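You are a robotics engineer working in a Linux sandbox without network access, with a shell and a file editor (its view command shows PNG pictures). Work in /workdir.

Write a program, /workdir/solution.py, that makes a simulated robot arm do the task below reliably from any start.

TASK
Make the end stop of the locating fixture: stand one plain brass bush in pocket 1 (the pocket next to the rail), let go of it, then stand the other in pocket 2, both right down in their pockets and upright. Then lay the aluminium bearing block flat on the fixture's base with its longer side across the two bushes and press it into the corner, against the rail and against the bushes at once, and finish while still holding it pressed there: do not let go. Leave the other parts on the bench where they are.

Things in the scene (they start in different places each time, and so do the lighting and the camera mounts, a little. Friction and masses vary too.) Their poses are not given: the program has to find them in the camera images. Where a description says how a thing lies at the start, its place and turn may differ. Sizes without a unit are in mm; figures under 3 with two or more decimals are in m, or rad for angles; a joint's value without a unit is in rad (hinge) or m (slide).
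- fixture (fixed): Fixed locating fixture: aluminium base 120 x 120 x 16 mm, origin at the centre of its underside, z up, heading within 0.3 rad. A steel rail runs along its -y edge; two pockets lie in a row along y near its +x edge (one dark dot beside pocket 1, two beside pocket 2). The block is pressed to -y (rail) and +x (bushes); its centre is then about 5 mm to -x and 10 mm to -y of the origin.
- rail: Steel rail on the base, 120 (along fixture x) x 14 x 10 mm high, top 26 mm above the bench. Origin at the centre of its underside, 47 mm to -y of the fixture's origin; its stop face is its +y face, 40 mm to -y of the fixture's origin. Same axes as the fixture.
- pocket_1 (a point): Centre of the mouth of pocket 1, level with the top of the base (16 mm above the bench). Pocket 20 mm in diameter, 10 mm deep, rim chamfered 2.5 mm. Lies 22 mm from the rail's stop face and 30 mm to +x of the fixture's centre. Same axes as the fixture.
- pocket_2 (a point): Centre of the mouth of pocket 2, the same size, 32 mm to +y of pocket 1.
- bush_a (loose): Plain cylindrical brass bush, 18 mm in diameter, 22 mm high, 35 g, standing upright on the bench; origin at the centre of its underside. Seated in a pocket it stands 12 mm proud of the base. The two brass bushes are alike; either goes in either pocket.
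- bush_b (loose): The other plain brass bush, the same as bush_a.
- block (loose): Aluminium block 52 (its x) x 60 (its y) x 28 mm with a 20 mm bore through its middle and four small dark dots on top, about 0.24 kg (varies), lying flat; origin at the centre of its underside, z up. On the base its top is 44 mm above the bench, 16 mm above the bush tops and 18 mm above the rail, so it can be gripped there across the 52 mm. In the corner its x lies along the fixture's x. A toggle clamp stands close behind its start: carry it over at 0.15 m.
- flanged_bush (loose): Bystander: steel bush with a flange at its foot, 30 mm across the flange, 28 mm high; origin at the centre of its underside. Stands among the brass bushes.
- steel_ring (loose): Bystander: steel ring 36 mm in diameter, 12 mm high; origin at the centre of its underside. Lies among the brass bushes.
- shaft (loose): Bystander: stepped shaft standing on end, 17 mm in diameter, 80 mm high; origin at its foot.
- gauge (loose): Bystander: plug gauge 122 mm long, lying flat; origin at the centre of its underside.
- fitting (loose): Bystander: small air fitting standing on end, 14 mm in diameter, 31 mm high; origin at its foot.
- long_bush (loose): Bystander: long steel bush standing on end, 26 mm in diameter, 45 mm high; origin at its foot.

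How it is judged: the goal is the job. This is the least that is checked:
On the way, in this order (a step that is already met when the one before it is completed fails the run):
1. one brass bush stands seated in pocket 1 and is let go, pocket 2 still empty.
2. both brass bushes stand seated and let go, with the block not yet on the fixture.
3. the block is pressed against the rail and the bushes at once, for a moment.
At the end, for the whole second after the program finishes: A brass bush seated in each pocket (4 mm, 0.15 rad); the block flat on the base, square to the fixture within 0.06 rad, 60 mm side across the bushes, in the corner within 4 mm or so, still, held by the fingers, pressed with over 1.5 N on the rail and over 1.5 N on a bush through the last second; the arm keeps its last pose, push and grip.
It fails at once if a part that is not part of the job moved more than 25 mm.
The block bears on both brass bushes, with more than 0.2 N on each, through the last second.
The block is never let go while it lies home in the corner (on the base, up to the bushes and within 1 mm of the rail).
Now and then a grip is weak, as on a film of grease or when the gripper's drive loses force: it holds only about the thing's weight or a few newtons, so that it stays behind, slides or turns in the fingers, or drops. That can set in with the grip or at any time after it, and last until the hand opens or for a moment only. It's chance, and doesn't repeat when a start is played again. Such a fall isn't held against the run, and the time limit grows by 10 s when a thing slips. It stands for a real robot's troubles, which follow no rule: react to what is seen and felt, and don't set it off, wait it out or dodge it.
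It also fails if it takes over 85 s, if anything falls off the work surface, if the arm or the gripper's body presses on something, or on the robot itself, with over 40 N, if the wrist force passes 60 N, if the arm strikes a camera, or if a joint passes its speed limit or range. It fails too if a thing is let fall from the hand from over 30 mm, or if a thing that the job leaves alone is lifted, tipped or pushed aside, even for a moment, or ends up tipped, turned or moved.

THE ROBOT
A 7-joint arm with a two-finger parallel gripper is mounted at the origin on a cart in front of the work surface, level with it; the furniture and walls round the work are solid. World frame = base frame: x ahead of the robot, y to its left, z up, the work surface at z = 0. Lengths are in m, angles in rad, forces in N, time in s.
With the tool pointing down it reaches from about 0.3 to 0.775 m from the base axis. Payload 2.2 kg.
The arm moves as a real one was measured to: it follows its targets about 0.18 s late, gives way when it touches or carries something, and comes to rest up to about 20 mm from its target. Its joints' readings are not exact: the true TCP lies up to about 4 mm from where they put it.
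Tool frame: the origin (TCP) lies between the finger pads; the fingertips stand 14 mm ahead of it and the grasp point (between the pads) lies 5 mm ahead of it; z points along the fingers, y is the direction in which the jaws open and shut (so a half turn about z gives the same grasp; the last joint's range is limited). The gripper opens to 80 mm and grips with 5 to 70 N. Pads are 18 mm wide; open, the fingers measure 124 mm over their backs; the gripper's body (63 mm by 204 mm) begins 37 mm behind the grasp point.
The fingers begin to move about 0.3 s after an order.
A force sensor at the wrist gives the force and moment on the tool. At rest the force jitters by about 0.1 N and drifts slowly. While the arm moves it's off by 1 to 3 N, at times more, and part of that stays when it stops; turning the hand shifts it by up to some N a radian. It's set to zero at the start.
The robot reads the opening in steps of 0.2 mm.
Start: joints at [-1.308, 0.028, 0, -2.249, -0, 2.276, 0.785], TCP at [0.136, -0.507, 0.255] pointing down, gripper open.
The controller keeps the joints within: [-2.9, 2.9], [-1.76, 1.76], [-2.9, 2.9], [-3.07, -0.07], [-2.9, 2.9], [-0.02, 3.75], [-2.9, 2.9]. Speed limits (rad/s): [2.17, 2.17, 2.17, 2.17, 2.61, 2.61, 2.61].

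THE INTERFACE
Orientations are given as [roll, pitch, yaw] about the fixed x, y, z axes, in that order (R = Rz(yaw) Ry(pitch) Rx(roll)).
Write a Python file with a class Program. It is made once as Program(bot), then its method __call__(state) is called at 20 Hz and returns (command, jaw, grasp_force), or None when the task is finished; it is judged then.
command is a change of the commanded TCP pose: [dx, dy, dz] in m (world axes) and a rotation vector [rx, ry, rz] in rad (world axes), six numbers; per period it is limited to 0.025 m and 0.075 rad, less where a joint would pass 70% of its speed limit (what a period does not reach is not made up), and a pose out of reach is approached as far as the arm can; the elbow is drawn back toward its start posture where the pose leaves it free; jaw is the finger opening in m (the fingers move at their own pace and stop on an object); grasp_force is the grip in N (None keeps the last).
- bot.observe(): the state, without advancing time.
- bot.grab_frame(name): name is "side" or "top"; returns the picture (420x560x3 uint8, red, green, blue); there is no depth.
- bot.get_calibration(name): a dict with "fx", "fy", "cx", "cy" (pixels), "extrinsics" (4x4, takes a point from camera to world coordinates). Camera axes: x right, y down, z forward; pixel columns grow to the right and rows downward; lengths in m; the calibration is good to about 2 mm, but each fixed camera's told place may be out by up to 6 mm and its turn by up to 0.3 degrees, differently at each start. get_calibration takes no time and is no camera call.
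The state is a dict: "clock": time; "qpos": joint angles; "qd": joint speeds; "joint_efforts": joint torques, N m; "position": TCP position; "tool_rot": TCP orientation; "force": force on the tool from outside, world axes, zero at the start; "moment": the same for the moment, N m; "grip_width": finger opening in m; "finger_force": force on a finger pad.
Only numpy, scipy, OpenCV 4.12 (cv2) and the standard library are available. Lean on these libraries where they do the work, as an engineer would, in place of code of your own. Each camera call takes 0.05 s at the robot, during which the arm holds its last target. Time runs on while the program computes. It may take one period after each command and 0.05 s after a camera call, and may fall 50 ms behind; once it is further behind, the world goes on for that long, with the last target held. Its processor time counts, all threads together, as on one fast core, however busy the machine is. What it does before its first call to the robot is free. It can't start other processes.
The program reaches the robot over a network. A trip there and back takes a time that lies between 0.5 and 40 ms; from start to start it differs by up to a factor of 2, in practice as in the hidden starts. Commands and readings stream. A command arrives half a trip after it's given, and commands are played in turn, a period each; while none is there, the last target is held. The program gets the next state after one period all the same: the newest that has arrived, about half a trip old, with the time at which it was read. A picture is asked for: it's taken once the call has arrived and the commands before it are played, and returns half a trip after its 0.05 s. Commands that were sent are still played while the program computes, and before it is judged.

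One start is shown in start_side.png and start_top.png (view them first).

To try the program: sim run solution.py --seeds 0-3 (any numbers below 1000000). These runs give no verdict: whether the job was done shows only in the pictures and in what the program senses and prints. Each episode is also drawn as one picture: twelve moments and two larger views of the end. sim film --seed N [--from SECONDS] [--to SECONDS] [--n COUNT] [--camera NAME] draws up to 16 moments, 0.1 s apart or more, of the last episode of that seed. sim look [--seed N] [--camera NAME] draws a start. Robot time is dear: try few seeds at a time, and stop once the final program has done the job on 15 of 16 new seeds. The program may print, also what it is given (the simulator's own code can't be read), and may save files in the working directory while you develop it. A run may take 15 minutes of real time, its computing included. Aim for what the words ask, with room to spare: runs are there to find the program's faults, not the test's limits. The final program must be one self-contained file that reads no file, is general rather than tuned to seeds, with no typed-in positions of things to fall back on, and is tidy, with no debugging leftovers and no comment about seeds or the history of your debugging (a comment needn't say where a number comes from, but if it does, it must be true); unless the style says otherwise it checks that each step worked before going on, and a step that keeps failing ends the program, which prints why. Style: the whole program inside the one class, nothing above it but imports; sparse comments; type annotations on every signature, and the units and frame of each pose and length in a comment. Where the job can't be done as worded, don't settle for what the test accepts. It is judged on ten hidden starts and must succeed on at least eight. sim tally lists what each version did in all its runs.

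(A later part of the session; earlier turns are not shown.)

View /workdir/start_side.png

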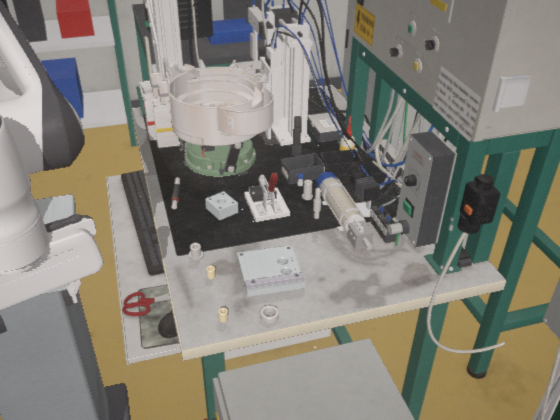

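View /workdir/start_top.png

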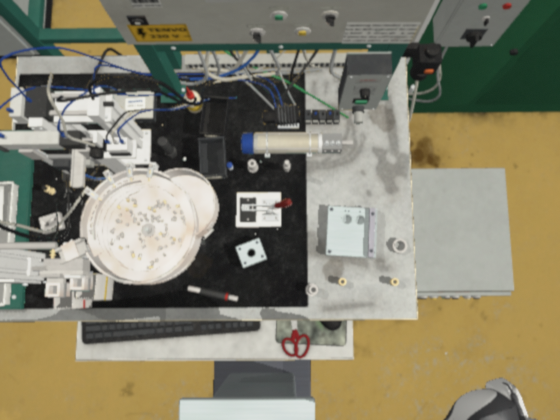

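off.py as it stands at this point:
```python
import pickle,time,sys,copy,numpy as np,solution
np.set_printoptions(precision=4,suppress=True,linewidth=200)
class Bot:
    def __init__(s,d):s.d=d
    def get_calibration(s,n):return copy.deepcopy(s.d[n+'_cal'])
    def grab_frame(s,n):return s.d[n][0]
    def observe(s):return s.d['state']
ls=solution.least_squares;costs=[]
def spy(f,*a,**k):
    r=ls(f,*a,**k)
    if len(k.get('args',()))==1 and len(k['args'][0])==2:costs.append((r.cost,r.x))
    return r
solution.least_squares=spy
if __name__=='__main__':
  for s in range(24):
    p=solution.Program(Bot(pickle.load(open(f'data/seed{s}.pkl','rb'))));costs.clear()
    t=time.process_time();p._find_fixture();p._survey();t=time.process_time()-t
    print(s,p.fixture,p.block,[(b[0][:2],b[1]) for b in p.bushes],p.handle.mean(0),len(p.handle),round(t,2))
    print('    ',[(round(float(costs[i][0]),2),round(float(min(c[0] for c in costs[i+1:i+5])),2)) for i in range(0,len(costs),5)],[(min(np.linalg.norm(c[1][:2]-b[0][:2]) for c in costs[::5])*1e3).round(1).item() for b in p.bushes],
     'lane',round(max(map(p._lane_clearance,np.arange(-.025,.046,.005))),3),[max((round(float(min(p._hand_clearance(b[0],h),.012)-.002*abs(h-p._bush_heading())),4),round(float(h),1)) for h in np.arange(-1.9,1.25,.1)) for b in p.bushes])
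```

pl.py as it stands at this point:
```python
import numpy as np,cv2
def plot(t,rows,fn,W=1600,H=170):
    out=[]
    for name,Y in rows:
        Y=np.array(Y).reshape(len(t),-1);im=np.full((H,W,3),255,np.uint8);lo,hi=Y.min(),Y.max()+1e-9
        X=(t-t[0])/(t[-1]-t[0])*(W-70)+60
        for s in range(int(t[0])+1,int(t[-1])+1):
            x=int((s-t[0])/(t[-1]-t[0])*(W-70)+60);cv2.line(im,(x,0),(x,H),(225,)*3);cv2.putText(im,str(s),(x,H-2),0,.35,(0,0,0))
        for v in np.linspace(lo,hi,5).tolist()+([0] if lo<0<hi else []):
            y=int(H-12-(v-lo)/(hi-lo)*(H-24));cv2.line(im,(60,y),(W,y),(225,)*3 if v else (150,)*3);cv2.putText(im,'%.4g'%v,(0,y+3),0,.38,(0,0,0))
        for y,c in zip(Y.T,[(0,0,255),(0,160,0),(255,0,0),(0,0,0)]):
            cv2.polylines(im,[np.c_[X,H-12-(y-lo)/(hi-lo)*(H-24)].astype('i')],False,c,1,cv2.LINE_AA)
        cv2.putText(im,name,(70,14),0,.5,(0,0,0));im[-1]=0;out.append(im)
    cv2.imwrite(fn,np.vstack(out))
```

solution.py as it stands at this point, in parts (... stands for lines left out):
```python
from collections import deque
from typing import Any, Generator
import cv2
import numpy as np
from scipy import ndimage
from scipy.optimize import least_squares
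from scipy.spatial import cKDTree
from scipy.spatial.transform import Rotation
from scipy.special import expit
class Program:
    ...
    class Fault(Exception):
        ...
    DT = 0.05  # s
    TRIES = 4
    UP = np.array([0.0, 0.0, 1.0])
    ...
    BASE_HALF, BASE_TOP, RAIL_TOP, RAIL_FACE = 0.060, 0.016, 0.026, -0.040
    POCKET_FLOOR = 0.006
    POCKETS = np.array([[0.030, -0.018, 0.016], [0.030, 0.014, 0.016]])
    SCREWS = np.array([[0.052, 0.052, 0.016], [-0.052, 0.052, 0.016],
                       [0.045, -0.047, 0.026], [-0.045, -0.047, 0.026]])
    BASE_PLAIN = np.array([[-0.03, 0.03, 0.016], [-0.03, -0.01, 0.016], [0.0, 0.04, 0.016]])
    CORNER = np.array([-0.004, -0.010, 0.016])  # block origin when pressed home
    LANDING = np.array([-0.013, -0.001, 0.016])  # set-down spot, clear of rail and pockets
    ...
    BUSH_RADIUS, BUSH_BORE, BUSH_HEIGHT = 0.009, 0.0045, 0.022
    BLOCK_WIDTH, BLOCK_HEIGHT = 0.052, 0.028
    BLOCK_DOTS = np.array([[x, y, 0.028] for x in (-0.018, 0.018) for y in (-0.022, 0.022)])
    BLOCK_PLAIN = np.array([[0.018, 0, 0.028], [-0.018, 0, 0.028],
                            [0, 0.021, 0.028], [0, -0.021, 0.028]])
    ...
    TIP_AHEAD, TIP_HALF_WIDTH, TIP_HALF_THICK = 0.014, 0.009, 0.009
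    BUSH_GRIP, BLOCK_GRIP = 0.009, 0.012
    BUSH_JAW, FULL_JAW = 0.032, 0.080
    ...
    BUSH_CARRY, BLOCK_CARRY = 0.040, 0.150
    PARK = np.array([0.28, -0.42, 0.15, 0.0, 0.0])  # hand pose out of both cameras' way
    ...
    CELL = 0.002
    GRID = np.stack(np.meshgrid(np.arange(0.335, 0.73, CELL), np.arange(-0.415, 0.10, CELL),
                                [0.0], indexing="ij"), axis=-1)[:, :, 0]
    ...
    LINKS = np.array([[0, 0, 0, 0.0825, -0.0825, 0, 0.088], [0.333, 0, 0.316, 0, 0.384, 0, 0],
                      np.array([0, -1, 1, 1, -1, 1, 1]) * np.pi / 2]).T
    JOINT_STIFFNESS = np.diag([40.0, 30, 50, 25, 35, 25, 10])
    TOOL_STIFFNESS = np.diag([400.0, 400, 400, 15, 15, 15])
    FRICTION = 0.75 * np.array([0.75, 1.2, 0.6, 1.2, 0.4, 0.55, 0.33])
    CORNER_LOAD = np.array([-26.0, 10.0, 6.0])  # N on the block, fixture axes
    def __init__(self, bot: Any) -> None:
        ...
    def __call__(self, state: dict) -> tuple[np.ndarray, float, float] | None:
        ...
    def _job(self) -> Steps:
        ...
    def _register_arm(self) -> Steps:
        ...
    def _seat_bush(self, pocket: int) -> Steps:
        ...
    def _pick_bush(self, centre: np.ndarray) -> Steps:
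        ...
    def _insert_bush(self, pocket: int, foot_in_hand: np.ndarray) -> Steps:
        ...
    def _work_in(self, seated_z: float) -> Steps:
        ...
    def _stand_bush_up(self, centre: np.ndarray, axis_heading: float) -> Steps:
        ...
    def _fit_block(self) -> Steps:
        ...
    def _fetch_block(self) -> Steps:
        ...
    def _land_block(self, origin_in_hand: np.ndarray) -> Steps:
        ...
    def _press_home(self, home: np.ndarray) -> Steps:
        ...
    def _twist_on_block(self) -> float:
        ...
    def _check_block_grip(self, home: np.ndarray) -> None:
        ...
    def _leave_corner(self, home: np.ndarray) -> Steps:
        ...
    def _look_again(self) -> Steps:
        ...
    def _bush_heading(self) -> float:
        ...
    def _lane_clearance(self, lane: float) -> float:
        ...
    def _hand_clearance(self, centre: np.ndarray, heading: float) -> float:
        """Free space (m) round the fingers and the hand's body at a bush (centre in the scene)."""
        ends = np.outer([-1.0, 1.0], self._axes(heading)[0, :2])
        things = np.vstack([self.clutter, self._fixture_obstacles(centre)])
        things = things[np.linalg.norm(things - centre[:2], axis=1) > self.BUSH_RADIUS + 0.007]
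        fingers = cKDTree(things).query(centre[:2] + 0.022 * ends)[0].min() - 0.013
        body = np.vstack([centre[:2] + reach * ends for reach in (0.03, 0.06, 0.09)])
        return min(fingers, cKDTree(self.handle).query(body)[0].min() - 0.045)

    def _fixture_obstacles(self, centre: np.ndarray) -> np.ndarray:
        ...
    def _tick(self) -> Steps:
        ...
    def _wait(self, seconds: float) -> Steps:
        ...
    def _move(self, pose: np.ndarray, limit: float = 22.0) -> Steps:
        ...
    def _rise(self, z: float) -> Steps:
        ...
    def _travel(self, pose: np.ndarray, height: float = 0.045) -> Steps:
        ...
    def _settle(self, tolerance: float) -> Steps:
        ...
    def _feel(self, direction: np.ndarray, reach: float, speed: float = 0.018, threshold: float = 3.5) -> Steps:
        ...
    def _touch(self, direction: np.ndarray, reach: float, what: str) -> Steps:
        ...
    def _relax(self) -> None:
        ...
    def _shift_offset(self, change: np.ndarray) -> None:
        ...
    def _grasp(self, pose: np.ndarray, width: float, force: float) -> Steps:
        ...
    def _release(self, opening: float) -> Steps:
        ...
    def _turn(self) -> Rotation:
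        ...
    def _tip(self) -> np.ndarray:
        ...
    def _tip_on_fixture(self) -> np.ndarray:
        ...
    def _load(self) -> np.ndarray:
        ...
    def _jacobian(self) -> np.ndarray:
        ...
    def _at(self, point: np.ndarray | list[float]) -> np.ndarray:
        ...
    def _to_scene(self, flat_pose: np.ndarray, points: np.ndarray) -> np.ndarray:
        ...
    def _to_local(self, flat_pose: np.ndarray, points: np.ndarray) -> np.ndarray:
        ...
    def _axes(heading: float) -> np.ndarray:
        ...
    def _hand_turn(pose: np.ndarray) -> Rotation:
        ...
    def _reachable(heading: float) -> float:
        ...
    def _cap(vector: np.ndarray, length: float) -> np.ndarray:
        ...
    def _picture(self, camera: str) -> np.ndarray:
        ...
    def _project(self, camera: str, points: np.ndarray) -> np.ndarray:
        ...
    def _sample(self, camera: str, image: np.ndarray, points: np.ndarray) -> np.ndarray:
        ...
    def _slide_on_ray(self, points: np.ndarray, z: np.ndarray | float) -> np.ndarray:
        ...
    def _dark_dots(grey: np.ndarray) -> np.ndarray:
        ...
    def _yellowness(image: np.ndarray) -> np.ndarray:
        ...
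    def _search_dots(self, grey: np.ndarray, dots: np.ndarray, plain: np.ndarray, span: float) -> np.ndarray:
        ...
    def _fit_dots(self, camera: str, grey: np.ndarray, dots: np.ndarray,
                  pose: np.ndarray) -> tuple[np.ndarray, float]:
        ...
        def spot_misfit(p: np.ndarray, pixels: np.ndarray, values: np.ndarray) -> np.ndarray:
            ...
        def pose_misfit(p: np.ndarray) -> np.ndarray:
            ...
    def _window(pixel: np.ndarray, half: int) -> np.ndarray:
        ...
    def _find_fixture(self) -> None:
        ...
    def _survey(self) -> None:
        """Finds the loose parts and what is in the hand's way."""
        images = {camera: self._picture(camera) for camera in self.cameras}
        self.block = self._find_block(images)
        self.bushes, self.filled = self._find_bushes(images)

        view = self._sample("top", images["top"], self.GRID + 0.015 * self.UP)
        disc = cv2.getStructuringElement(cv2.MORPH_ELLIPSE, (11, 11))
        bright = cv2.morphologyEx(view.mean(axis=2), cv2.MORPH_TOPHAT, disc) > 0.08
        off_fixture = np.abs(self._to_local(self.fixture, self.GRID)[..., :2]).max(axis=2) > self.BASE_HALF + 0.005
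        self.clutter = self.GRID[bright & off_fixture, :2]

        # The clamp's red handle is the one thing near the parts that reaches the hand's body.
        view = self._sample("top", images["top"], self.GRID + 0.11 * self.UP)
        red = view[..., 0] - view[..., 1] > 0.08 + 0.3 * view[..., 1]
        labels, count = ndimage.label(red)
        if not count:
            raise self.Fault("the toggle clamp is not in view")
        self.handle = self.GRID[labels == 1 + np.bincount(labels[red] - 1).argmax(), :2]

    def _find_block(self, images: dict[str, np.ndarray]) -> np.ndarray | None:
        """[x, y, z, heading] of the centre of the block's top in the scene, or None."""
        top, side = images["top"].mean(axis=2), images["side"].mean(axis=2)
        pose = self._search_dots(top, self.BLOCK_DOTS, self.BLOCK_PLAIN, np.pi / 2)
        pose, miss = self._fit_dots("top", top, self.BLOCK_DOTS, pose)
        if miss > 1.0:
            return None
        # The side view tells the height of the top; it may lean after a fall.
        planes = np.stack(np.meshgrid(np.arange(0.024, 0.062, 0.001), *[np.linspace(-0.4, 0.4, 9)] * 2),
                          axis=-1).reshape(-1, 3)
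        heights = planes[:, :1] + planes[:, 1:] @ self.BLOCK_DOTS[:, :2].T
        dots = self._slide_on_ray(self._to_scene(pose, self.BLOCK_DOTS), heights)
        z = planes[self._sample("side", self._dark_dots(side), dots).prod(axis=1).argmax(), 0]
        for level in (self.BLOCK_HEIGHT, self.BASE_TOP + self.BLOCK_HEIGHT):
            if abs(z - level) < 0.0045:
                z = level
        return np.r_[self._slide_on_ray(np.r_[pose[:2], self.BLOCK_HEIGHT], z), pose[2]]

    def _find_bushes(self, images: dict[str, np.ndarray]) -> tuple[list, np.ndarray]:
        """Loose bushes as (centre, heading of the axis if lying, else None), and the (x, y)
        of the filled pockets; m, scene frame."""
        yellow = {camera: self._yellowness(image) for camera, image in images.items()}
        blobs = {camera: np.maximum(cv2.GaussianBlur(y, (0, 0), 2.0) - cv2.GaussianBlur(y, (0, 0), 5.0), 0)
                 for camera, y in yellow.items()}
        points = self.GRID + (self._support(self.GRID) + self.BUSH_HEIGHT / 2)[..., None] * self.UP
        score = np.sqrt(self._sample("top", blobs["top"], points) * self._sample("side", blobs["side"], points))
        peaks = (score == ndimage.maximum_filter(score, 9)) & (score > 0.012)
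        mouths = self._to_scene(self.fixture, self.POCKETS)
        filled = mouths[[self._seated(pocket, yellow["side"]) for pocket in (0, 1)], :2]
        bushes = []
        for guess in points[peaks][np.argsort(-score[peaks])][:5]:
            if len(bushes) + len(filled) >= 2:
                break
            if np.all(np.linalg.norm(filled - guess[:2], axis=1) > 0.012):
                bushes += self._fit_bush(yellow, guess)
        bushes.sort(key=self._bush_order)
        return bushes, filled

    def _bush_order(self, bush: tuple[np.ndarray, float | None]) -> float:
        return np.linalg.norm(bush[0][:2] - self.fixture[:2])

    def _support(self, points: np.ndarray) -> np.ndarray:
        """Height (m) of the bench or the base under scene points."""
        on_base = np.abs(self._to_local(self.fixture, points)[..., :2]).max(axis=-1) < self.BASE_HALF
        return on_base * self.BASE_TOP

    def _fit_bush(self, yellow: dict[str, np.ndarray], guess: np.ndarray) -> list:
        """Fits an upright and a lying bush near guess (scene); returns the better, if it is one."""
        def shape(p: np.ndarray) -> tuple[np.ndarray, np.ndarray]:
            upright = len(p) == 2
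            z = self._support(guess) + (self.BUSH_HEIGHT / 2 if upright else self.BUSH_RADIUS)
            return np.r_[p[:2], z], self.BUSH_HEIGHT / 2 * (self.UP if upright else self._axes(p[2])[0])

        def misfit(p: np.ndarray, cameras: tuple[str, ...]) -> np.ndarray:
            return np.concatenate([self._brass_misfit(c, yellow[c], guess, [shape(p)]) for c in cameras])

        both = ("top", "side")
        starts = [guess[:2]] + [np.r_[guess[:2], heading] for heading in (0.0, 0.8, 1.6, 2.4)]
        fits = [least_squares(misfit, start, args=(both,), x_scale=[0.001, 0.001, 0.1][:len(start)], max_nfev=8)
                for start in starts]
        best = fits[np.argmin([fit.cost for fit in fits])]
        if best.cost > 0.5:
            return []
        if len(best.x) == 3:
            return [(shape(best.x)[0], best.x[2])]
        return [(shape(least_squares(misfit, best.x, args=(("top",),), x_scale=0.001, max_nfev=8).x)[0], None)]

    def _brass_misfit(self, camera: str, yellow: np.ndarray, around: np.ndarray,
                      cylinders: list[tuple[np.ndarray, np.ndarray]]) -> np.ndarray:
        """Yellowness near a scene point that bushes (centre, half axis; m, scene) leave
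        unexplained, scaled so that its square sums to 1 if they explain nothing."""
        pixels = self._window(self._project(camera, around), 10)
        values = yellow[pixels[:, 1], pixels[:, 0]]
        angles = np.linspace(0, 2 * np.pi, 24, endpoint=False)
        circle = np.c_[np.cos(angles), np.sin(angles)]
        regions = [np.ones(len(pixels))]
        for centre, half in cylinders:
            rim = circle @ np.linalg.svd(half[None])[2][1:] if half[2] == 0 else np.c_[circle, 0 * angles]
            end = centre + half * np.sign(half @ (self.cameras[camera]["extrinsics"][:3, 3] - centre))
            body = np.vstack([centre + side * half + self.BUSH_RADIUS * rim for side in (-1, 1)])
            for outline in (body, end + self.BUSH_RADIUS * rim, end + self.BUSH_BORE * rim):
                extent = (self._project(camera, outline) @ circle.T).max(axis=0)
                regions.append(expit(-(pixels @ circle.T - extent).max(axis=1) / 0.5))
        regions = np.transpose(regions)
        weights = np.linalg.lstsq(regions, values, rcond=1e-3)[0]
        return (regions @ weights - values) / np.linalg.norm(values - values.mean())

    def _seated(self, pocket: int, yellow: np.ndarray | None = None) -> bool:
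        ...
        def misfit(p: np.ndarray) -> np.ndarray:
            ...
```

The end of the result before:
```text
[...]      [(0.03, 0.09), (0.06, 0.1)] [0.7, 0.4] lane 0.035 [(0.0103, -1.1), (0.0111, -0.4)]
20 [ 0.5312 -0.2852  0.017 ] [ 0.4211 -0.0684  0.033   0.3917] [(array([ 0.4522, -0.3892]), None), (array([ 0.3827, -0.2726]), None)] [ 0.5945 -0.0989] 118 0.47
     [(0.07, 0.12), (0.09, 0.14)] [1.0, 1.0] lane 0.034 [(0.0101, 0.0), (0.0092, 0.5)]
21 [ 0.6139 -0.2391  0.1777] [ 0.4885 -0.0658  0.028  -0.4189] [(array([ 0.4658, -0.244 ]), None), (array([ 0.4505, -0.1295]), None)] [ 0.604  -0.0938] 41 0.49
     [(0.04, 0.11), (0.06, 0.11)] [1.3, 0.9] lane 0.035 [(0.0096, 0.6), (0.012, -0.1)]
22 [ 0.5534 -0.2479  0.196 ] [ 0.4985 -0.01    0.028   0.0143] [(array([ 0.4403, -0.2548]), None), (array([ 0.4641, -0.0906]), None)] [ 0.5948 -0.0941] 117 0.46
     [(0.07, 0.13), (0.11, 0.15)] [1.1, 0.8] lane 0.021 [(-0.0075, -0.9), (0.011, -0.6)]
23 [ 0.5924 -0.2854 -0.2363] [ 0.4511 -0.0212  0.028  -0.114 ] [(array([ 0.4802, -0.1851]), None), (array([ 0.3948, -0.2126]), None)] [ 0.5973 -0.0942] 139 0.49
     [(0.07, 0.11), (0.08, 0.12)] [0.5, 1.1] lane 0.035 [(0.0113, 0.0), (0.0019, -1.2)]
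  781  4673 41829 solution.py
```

```bash
cd /workdir; cat > v6.py <<'E'
from off import *
import cv2
tiles=[];cl=[]
for s in range(24):
    p=solution.Program(Bot(pickle.load(open(f'data/seed{s}.pkl','rb'))));p._find_fixture();p._survey();im=p._picture('top');g=im.mean(2)
    for b,_ in p.bushes:
        c=np.r_[b[:2],.022];G=np.stack(np.meshgrid(np.arange(.02,-.02,-.00025),np.arange(.02,-.02,-.00025),[0.],indexing='ij'),-1)[:,:,0]+c
        t=cv2.remap(im,p._project('top',G).astype('f'),None,cv2.INTER_CUBIC);t=(t[...,::-1]*190).clip(0,255).astype('u1');cv2.circle(t,(80,80),36,(0,0,255));cv2.circle(t,(80,80),1,(0,0,255));tiles.append(t)
        a=np.linspace(0,2*np.pi,12,endpoint=False);ring=np.c_[np.cos(a),np.sin(a),0*a]*.007
        sh=np.mgrid[-12:13,-12:13,0:1].reshape(3,-1).T*.00025
        R=p._sample('top',g,c+sh[:,None]+ring);C=p._sample('top',g,c+sh[:,None])[:,0];sc=R.mean(1)-C;i=sc.argmax()
        print(s,sh[i,:2]*1e3,round(sc[i],2),round((R[i].min()-C[i]),2),end=' | ')
    print()
    v=p._sample('top',g,p.GRID+[0,0,.015]);th=cv2.morphologyEx(v,cv2.MORPH_TOPHAT,cv2.getStructuringElement(2,(7,7)))
    o=np.dstack([v*150]*3);o[th>.07]=(0,0,255);cl.append(o[::-1,::-1])
cv2.imwrite('/tmp/a.png',np.vstack([np.hstack(tiles[i:i+8]) for i in range(0,48,8)]))
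cv2.imwrite('/tmp/b.png',np.vstack([np.hstack(cl[i:i+6]) for i in range(0,24,6)]).clip(0,255).astype('u1'))
E
python3 v6.py
```

View /tmp/a.png

View /tmp/b.png

```text
0 [ 0.75 -1.5 ] 0.29 0.26 | 0 [-0.25 -1.  ] 0.2 0.17 | 
1 [ 0.  -1.5] 0.42 0.38 | 1 [-0.75 -1.75] 0.48 0.42 | 
2 [0.  0.5] 0.5 0.46 | 2 [0.25 0.  ] 0.45 0.42 | 
3 [ 0.5  -0.75] 0.67 0.59 | 3 [-0.25 -2.75] 0.29 0.26 | 
4 [ 0.75 -1.  ] 0.3 0.28 | 4 [-0.25  0.  ] 0.59 0.56 | 
5 [1.5  0.75] 0.39 0.35 | 5 [-0.5   0.25] 0.49 0.42 | 
6 [-0.25  0.25] 0.36 0.31 | 6 [ 0.25 -3.  ] 0.36 0.3 | 
7 [ 0.   -0.25] 0.33 0.3 | 7 [ 0.5 -3. ] 0.44 0.37 | 
8 [ 0.25 -0.25] 0.3 0.27 | 8 [-1.    0.75] 0.54 0.43 | 
9 [ 0.75 -0.75] 0.43 0.39 | 9 [-1.25  0.75] 0.58 0.5 | 
10 [-0.25 -1.  ] 0.39 0.36 | 10 [-0.5  0. ] 0.62 0.57 | 
11 [ 1.   -0.25] 0.44 0.35 | 11 [ 0.   -0.75] 0.44 0.38 | 
12 [-0.75  0.  ] 0.57 0.51 | 12 [-0.75 -2.25] 0.4 0.32 | 
13 [ 0.  -0.5] 0.43 0.39 | 13 [ 0.75 -1.5 ] 0.43 0.39 | 
14 [0. 0.] 0.65 0.6 | 14 [-1.75 -0.5 ] 0.41 0.38 | 
15 [-1.25  0.  ] 0.39 0.33 | 15 [-0.5   0.25] 0.51 0.45 | 
16 [ 0.25 -1.  ] 0.46 0.43 | 16 [ 0.75 -0.25] 0.55 0.49 | 
17 [ 0.5 -2. ] 0.38 0.34 | 17 [-0.5  1. ] 0.6 0.54 | 
18 [-1.25 -1.  ] 0.29 0.23 | 18 [-1.  0.] 0.61 0.54 | 
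19 [ 0.25 -2.  ] 0.47 0.41 | 19 [-1.25  0.5 ] 0.57 0.52 | 
20 [ 0. -1.] 0.33 0.24 | 20 [ 0.   -0.75] 0.39 0.31 | 
21 [-0.75 -0.5 ] 0.44 0.37 | 21 [0.   0.75] 0.55 0.48 | 
22 [ 0.5 -3. ] 0.24 0.2 | 22 [-0.25 -0.25] 0.5 0.45 | 
23 [-0.5 -0.5] 0.57 0.53 | 23 [ 0.25 -0.5 ] 0.4 0.34 |
```

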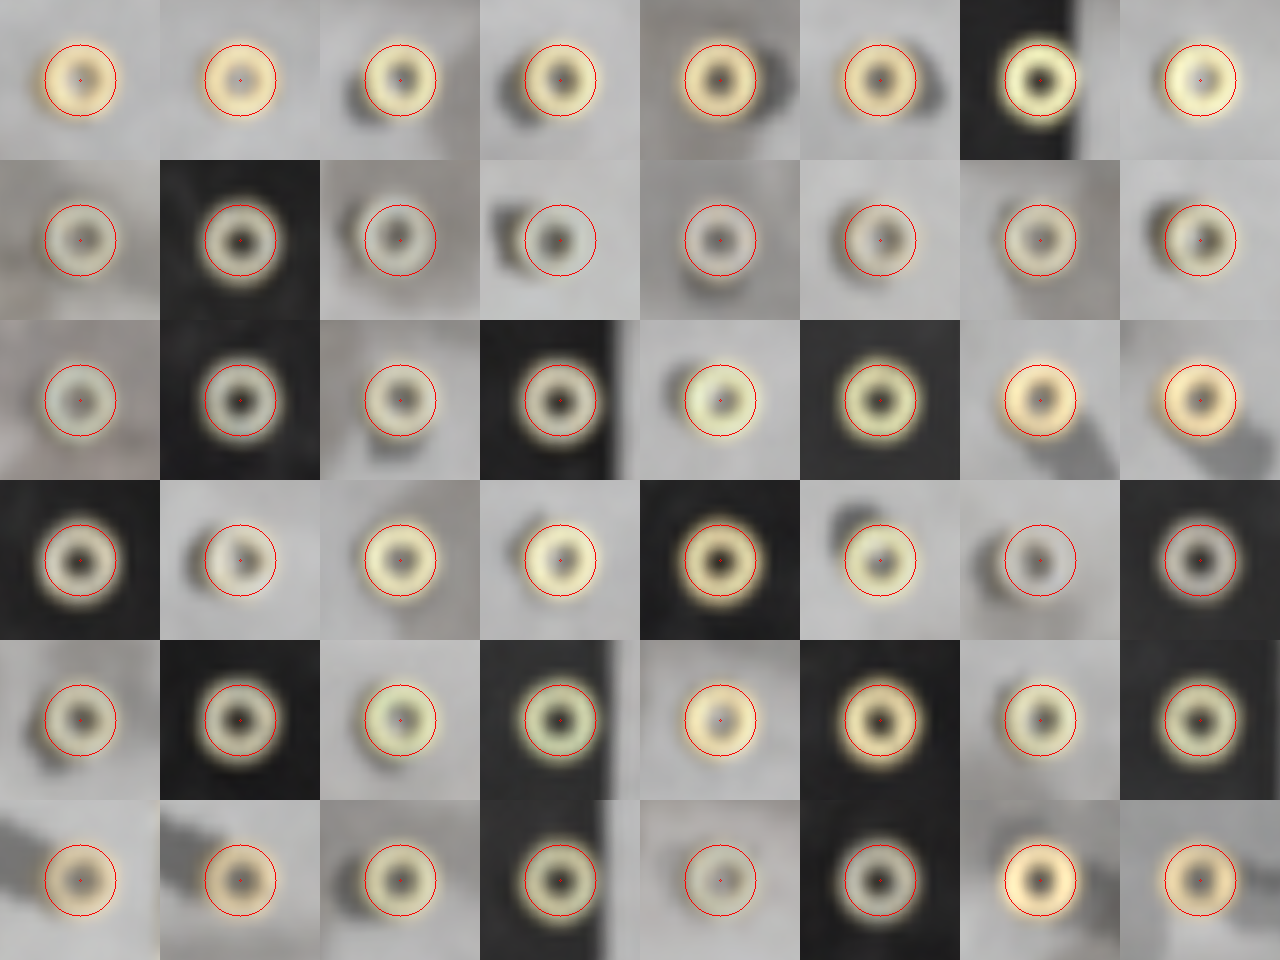

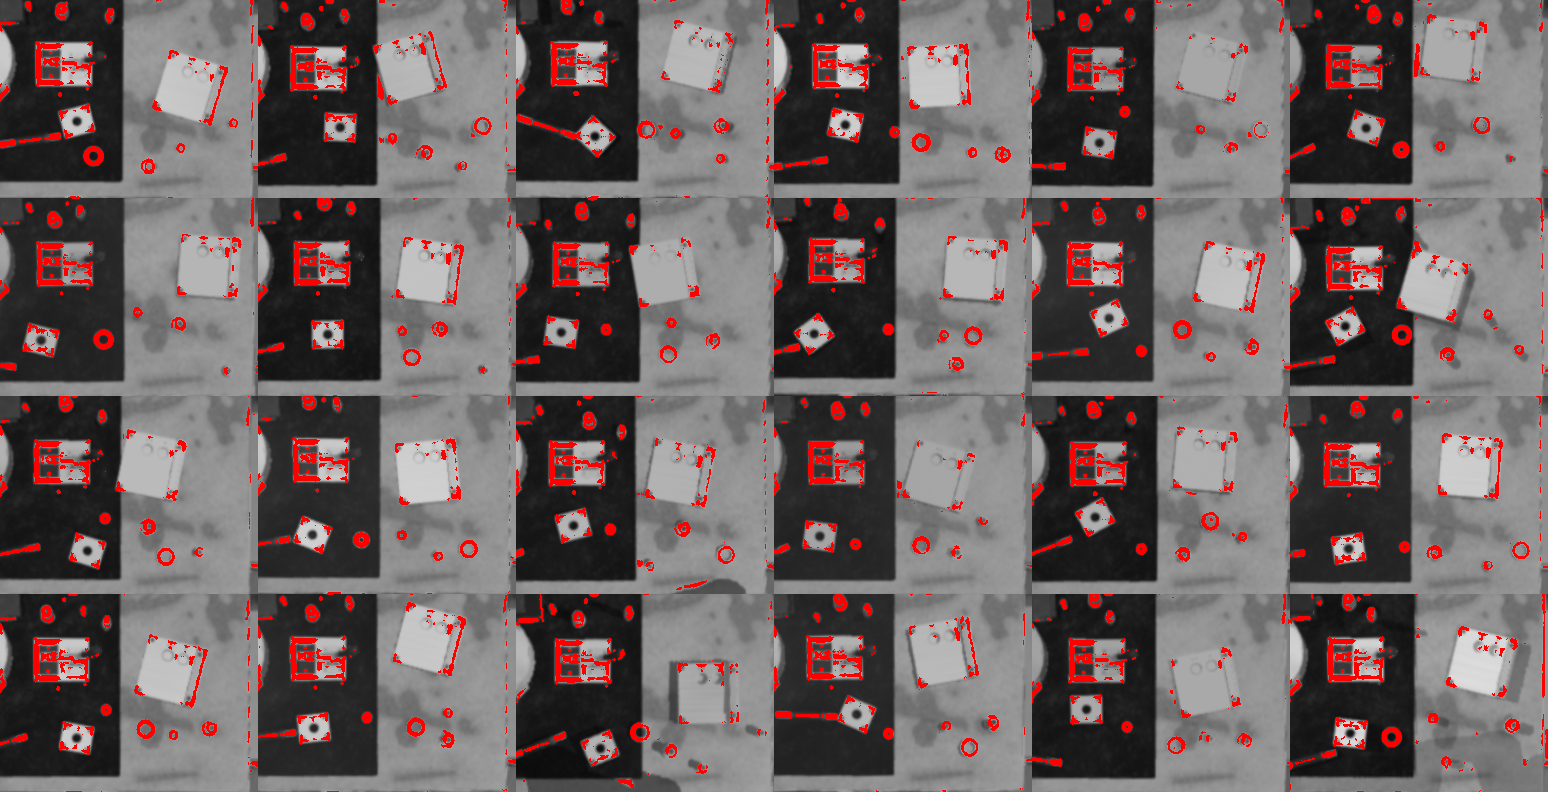

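```bash
cd /workdir; cat > ed1.py <<'E'
s=open('solution.py').read()
def rep(a,b):
    global s
    assert s.count(a)==1,(s.count(a),a);s=s.replace(a,b)
rep('(11, 11))','(7, 7))');rep('disc) > 0.08','disc) > 0.07')
rep('''        # The side view tells the height of the top; it may lean after a fall.
''','''        if np.abs(self._to_local(self.fixture, np.r_[pose[:2], 0.0])).max() > self.BASE_HALF + 0.030:
            return np.r_[pose[:2], self.BLOCK_HEIGHT, pose[2]]
        # On or against the fixture it may lean: the side view tells the height of its top.
''')
rep('bushes += self._fit_bush(yellow, guess)','bushes += self._fit_bush(yellow, images["top"][..., 0], guess)')
a=s.index('    def _fit_bush(');b=s.index('    def _brass_misfit')
s=s[:a]+'''    def _fit_bush(self, yellow: dict[str, np.ndarray], red: np.ndarray, guess: np.ndarray) -> list:
        """[(centre, axis heading or None)] of the bush near guess (scene), or [] if there is none."""
        def shape(p: np.ndarray) -> tuple[np.ndarray, np.ndarray]:
            upright = len(p) == 2
            z = self._support(guess) + (self.BUSH_HEIGHT / 2 if upright else self.BUSH_RADIUS)
            return np.r_[p[:2], z], self.BUSH_HEIGHT / 2 * (self.UP if upright else self._axes(p[2])[0])

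        def misfit(p: np.ndarray, views: list[tuple[str, np.ndarray]]) -> np.ndarray:
            return np.concatenate([self._brass_misfit(*view, guess, [shape(p)]) for view in views])

        def fit(start: np.ndarray, views: list[tuple[str, np.ndarray]]) -> Any:
            return least_squares(misfit, start, args=(views,), x_scale=[0.001, 0.001, 0.1][:len(start)], max_nfev=8)

        both = list(yellow.items())
        upright = fit(guess[:2], both)
        if upright.cost > 0.5:
            return []
        # Seen from above, an upright bush has a dark bore in a bright ring.
        top = sum(shape(upright.x))
        nearby = top + np.mgrid[-6:7, -6:7, 0:1].reshape(3, -1).T[:, None] * 0.0005
        ring = 0.007 * np.array([self._axes(a)[0] for a in np.arange(12) * np.pi / 6])
        contrast = self._sample("top", red, nearby + ring) - self._sample("top", red, nearby)
        if contrast.min(axis=1).max() > 0.08:
            return [(shape(fit(upright.x, [("top", yellow["top"]), ("top", red)]).x)[0], None)]
        lying = [fit(np.r_[upright.x, heading], both) for heading in np.arange(4) * np.pi / 4]
        best = lying[np.argmin([each.cost for each in lying])].x
        return [(shape(best)[0], best[2])]

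'''+s[b:]
rep('''            for outline in (body, end + self.BUSH_RADIUS * rim, end + self.BUSH_BORE * rim):
                extent = (self._project(camera, outline) @ circle.T).max(axis=0)
                regions.append(expit(-(pixels @ circle.T - extent).max(axis=1) / 0.5))
''','''            for outline in (body, end + self.BUSH_RADIUS * rim, end + self.BUSH_BORE * rim,
                            2 * centre - end + self.BUSH_BORE * rim):
                extent = (self._project(camera, outline) @ circle.T).max(axis=0)
                regions.append(expit(-(pixels @ circle.T - extent).max(axis=1) / 0.6))
            regions[-1] *= regions[-2]  # what shows through the bore
''')
rep("return min(fingers, cKDTree(self.handle).query(body)[0].min() - 0.045)","return min(fingers, 3.0 * (cKDTree(self.handle).query(body)[0].min() - 0.045))")
open('solution.py','w').write(s)
E
python3 ed1.py; python3 v6.py >/dev/null
cat > harness.py <<'E'


import pickle as _pk, os as _os, time as _tm
_Base=Program
class Program(_Base):
    def __init__(self,bot):
        outer=self;self.log=[];self.frames=[];self.last=None
        class B:
            def grab_frame(s,n):
                im=bot.grab_frame(n);outer.frames.append((outer.state['clock'],n,im));return im
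            def __getattr__(s,k):return getattr(bot,k)
        self.cal0={n:bot.get_calibration(n) for n in('top','side')}
        super().__init__(B())
    def _stack(self):
        g=self.program;o=[]
        while g is not None and g.gi_frame is not None:o.append(g.gi_code.co_name);g=g.gi_yieldfrom
        return o
    def say(self,*a):print('%5.1f'%self.state['clock'],*[np.round(x,4) if isinstance(x,(np.ndarray,float)) else x for x in a])
    def _register_arm(self):
        o=self.offset.copy();yield from super()._register_arm();self.say('offset',self.offset*1e3,'guess',o*1e3)
    def _work_in(self,z):
        a=self._tip();yield from super()._work_in(z);self.say('work_in dz0 %.1f dz1 %.1f'%((a[2]-z)*1e3-0+1.2,(self._tip()[2]-z)*1e3+1.2),'xy err',((self._tip()-self.aimed)[:2]*1e3).round(1))
    def _insert_bush(self,k,f):
        self.aimed=self._to_scene(self.fixture,self.POCKETS[k])-f@self._axes(self._bush_heading());self.say('in hand',(f*1e3).round(1))
        yield from super()._insert_bush(k,f)
    def _press_home(self,home):
        self.say('landed z',self._tip()[2]*1e3,self._tip()[2]*1e3-self.zexp);yield from super()._press_home(home)
        self.say('home err',(self._axes(home[3])@(self._tip()-home[:3])*1e3).round(1),'load',(self._axes(home[3])@self._load()[:3]).round(1),'twist',self._twist_on_block(),'rot',(self._turn()*self._hand_turn(home).inv()).as_rotvec())
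    def _land_block(self,o):
        self.zexp=(.016-o[2])*1e3;yield from super()._land_block(o)
    def _look_again(self):
        self.say('look again');yield from super()._look_again();self.say('saw',self.bushes,self.block)
    def __call__(self,s):
        np.set_printoptions(suppress=True,linewidth=200)
        try:r=super().__call__(s)
        except Exception:
            import traceback;print(traceback.format_exc());r=None
        self.log.append(dict(s,tip=self._tip(),goal=self.goal.copy(),trim=self.trim.copy(),push=self.push.copy(),tare=self.tare.copy(),stack=self._stack(),rot=(self._turn()*self._hand_turn(self.goal).inv()).as_rotvec(),tw=self._twist_on_block() if hasattr(self,'fixture') else 0))
        if r is None:
            _pk.dump(dict(log=self.log,frames=self.frames,cal=self.cal0,fixture=self.fixture,offset=self.offset),open('data/run_%d.pkl'%_tm.time_ns(),'wb'))
        return r
E
cat > go.sh <<'E'
#!/bin/bash
# usage: go.sh "seeds" [extra harness]
cat solution.py harness.py $2 > dev.py
one(){ d=/workdir; sim run dev.py --seeds $1; f=$(ls -t data/run_*.pkl 2>/dev/null|head -1); [ -n "$f" ] && mv $f data/log$1.pkl; }
for s in $1; do one $s; done
E
chmod +x go.sh
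cat > show.py <<'E'
import sys,pickle;from pl import *
d=pickle.load(open(f'data/log{sys.argv[1]}.pkl','rb'));L=d['log'];a,b=map(float,sys.argv[2:4]) if len(sys.argv)>2 else (0,999)
L=[l for l in L if a<=l['clock']<=b];g=lambda k:np.array([l[k] for l in L]);t=g('clock');P=g('tip')*1e3;G=g('goal')[:,:3]*1e3
h=d['fixture'][2];R=np.array([[np.cos(h),np.sin(h),0],[-np.sin(h),np.cos(h),0],[0,0,1]]);o=np.r_[d['fixture'][:2],0]*1e3;P=(P-o)@R.T;G=(G-o)@R.T
E=P-np.r_[G[:1].repeat(4,0),G[:-4]]
plot(t,[('x',np.c_[P[:,0],G[:,0]]),('y',np.c_[P[:,1],G[:,1]]),('z',np.c_[P[:,2],G[:,2]]),('err',E.clip(-6,6)),('rot',g('rot').clip(-.04,.04)),('F',(g('force')-g('tare')[:,:3])@R.T),('twist,pushMz',np.c_[g('tw'),g('push')[:,5]].clip(-1,1)),('w,ff',np.c_[g('grip_width')*1e3,g('finger_force')])],'/tmp/a.png')
last=None
for l in L:
    s='>'.join(x for x in l['stack'][1:] if x!='_tick')
    if s!=last and len(sys.argv)>4:print('%.1f'%l['clock'],s)
    last=s
E
./go.sh 0; python3 show.py 0 0 99 v; cp /tmp/a.png /tmp/c.png; python3 v6.py >/dev/null
```

View /tmp/a.png

View /tmp/c.png

```text
seed 0: ran (53.94 s, 1.49 s of it while the program computed)
  peaks (forces smoothed over 0.04 s; joint_speed as a share of its limit): {'wrist_N': 8.5, 'joint_speed': 0.58}
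  printed:
     12.4 offset [-7.682  -0.0745 -0.4642] guess [-3.1862 -0.2824  0.    ]
    Pocket 1: the grasp has missed.
     16.5 look again
     18.4 saw [(array([ 0.47976529, -0.36809746,  0.009     ]), np.float64(2.79059838548903)), (array([ 0.4332652 , -0.25992721,  0.011     ]), None)] [ 0.4867 -0.0542  0.028   0.2483]
     29.7 look again
     31.5 saw [(array([ 0.53674964, -0.26000272,  0.027     ]), None), (array([ 0.43327518, -0.25994244,  0.011     ]), None)] [ 0.4867 -0.0542  0.028   0.2483]
    Pocket 1: the grasp has missed.
     38.0 look again
     40.0 saw [(array([ 0.53205845, -0.26140081,  0.025     ]), np.float64(2.7446736921099917)), (array([ 0.43326045, -0.25994082,  0.011     ]), None)] [ 0.4867 -0.0542  0.028   0.2482]
     50.4 look again
     52.2 saw [(array([ 0.53259657, -0.26289231,  0.027     ]), None), (array([ 0.43327791, -0.25992974,  0.011     ]), None)] [ 0.4867 -0.0542  0.028   0.2483]
    Stopped: could not seat a bush in pocket 1.
seed 0 drawn, picture: /workdir/pics/film_28_0.png
1 run
0.0 _register_arm>_register_arm>_move
4.0 _register_arm>_register_arm>_touch>_feel>_settle
5.1 _register_arm>_register_arm>_touch>_feel
6.2 _register_arm>_register_arm>_move
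6.4 _register_arm>_register_arm>_touch>_feel>_settle
6.7 _register_arm>_register_arm>_touch>_feel
8.0 _register_arm>_register_arm>_move
9.3 _register_arm>_register_arm>_feel>_settle
9.9 _register_arm>_register_arm>_feel
10.8 _register_arm>_register_arm>_touch>_feel>_settle
11.1 _register_arm>_register_arm>_touch>_feel
11.7 _register_arm>_register_arm>_move
12.0 _register_arm>_register_arm>_rise>_move
12.4 _seat_bush>_pick_bush>_travel>_move
13.6 _seat_bush>_pick_bush>_grasp>_settle
14.5 _seat_bush>_pick_bush>_grasp>_move
15.0 _seat_bush>_pick_bush>_grasp>_settle
15.4 _seat_bush>_pick_bush>_grasp
16.1 _seat_bush>_pick_bush>_grasp>_release
16.5 _seat_bush>_look_again>_look_again>_rise>_move
17.2 _seat_bush>_look_again>_look_again>_travel>_move
18.4 _seat_bush>_stand_bush_up>_travel>_move
20.6 _seat_bush>_stand_bush_up>_move
20.9 _seat_bush>_stand_bush_up>_grasp>_settle
21.5 _seat_bush>_stand_bush_up>_grasp>_move
21.9 _seat_bush>_stand_bush_up>_grasp>_settle
23.3 _seat_bush>_stand_bush_up>_grasp
24.0 _seat_bush>_stand_bush_up>_rise>_move
24.6 _seat_bush>_stand_bush_up>_move
27.1 _seat_bush>_stand_bush_up>_touch>_feel>_settle
27.7 _seat_bush>_stand_bush_up>_touch>_feel
28.6 _seat_bush>_stand_bush_up>_release
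29.2 _seat_bush>_stand_bush_up>_rise>_move
29.7 _seat_bush>_look_again>_look_again>_rise>_move
30.1 _seat_bush>_look_again>_look_again>_travel>_move
31.5 _seat_bush>_pick_bush>_travel>_move
33.5 _seat_bush>_pick_bush>_grasp>_settle
35.0 _seat_bush>_pick_bush>_grasp>_move
35.4 _seat_bush>_pick_bush>_grasp>_settle
36.9 _seat_bush>_pick_bush>_grasp
37.5 _seat_bush>_pick_bush>_grasp>_release
38.0 _seat_bush>_look_again>_look_again>_rise>_move
38.5 _seat_bush>_look_again>_look_again>_travel>_move
40.0 _seat_bush>_stand_bush_up>_travel>_move
41.9 _seat_bush>_stand_bush_up>_move
42.3 _seat_bush>_stand_bush_up>_grasp>_settle
43.1 _seat_bush>_stand_bush_up>_grasp>_move
43.5 _seat_bush>_stand_bush_up>_grasp>_settle
44.1 _seat_bush>_stand_bush_up>_grasp
44.7 _seat_bush>_stand_bush_up>_rise>_move
45.3 _seat_bush>_stand_bush_up>_move
47.7 _seat_bush>_stand_bush_up>_touch>_feel>_settle
48.2 _seat_bush>_stand_bush_up>_touch>_feel
49.3 _seat_bush>_stand_bush_up>_release
49.9 _seat_bush>_stand_bush_up>_rise>_move
50.4 _seat_bush>_look_again>_look_again>_rise>_move
50.8 _seat_bush>_look_again>_look_again>_travel>_move
52.2
```

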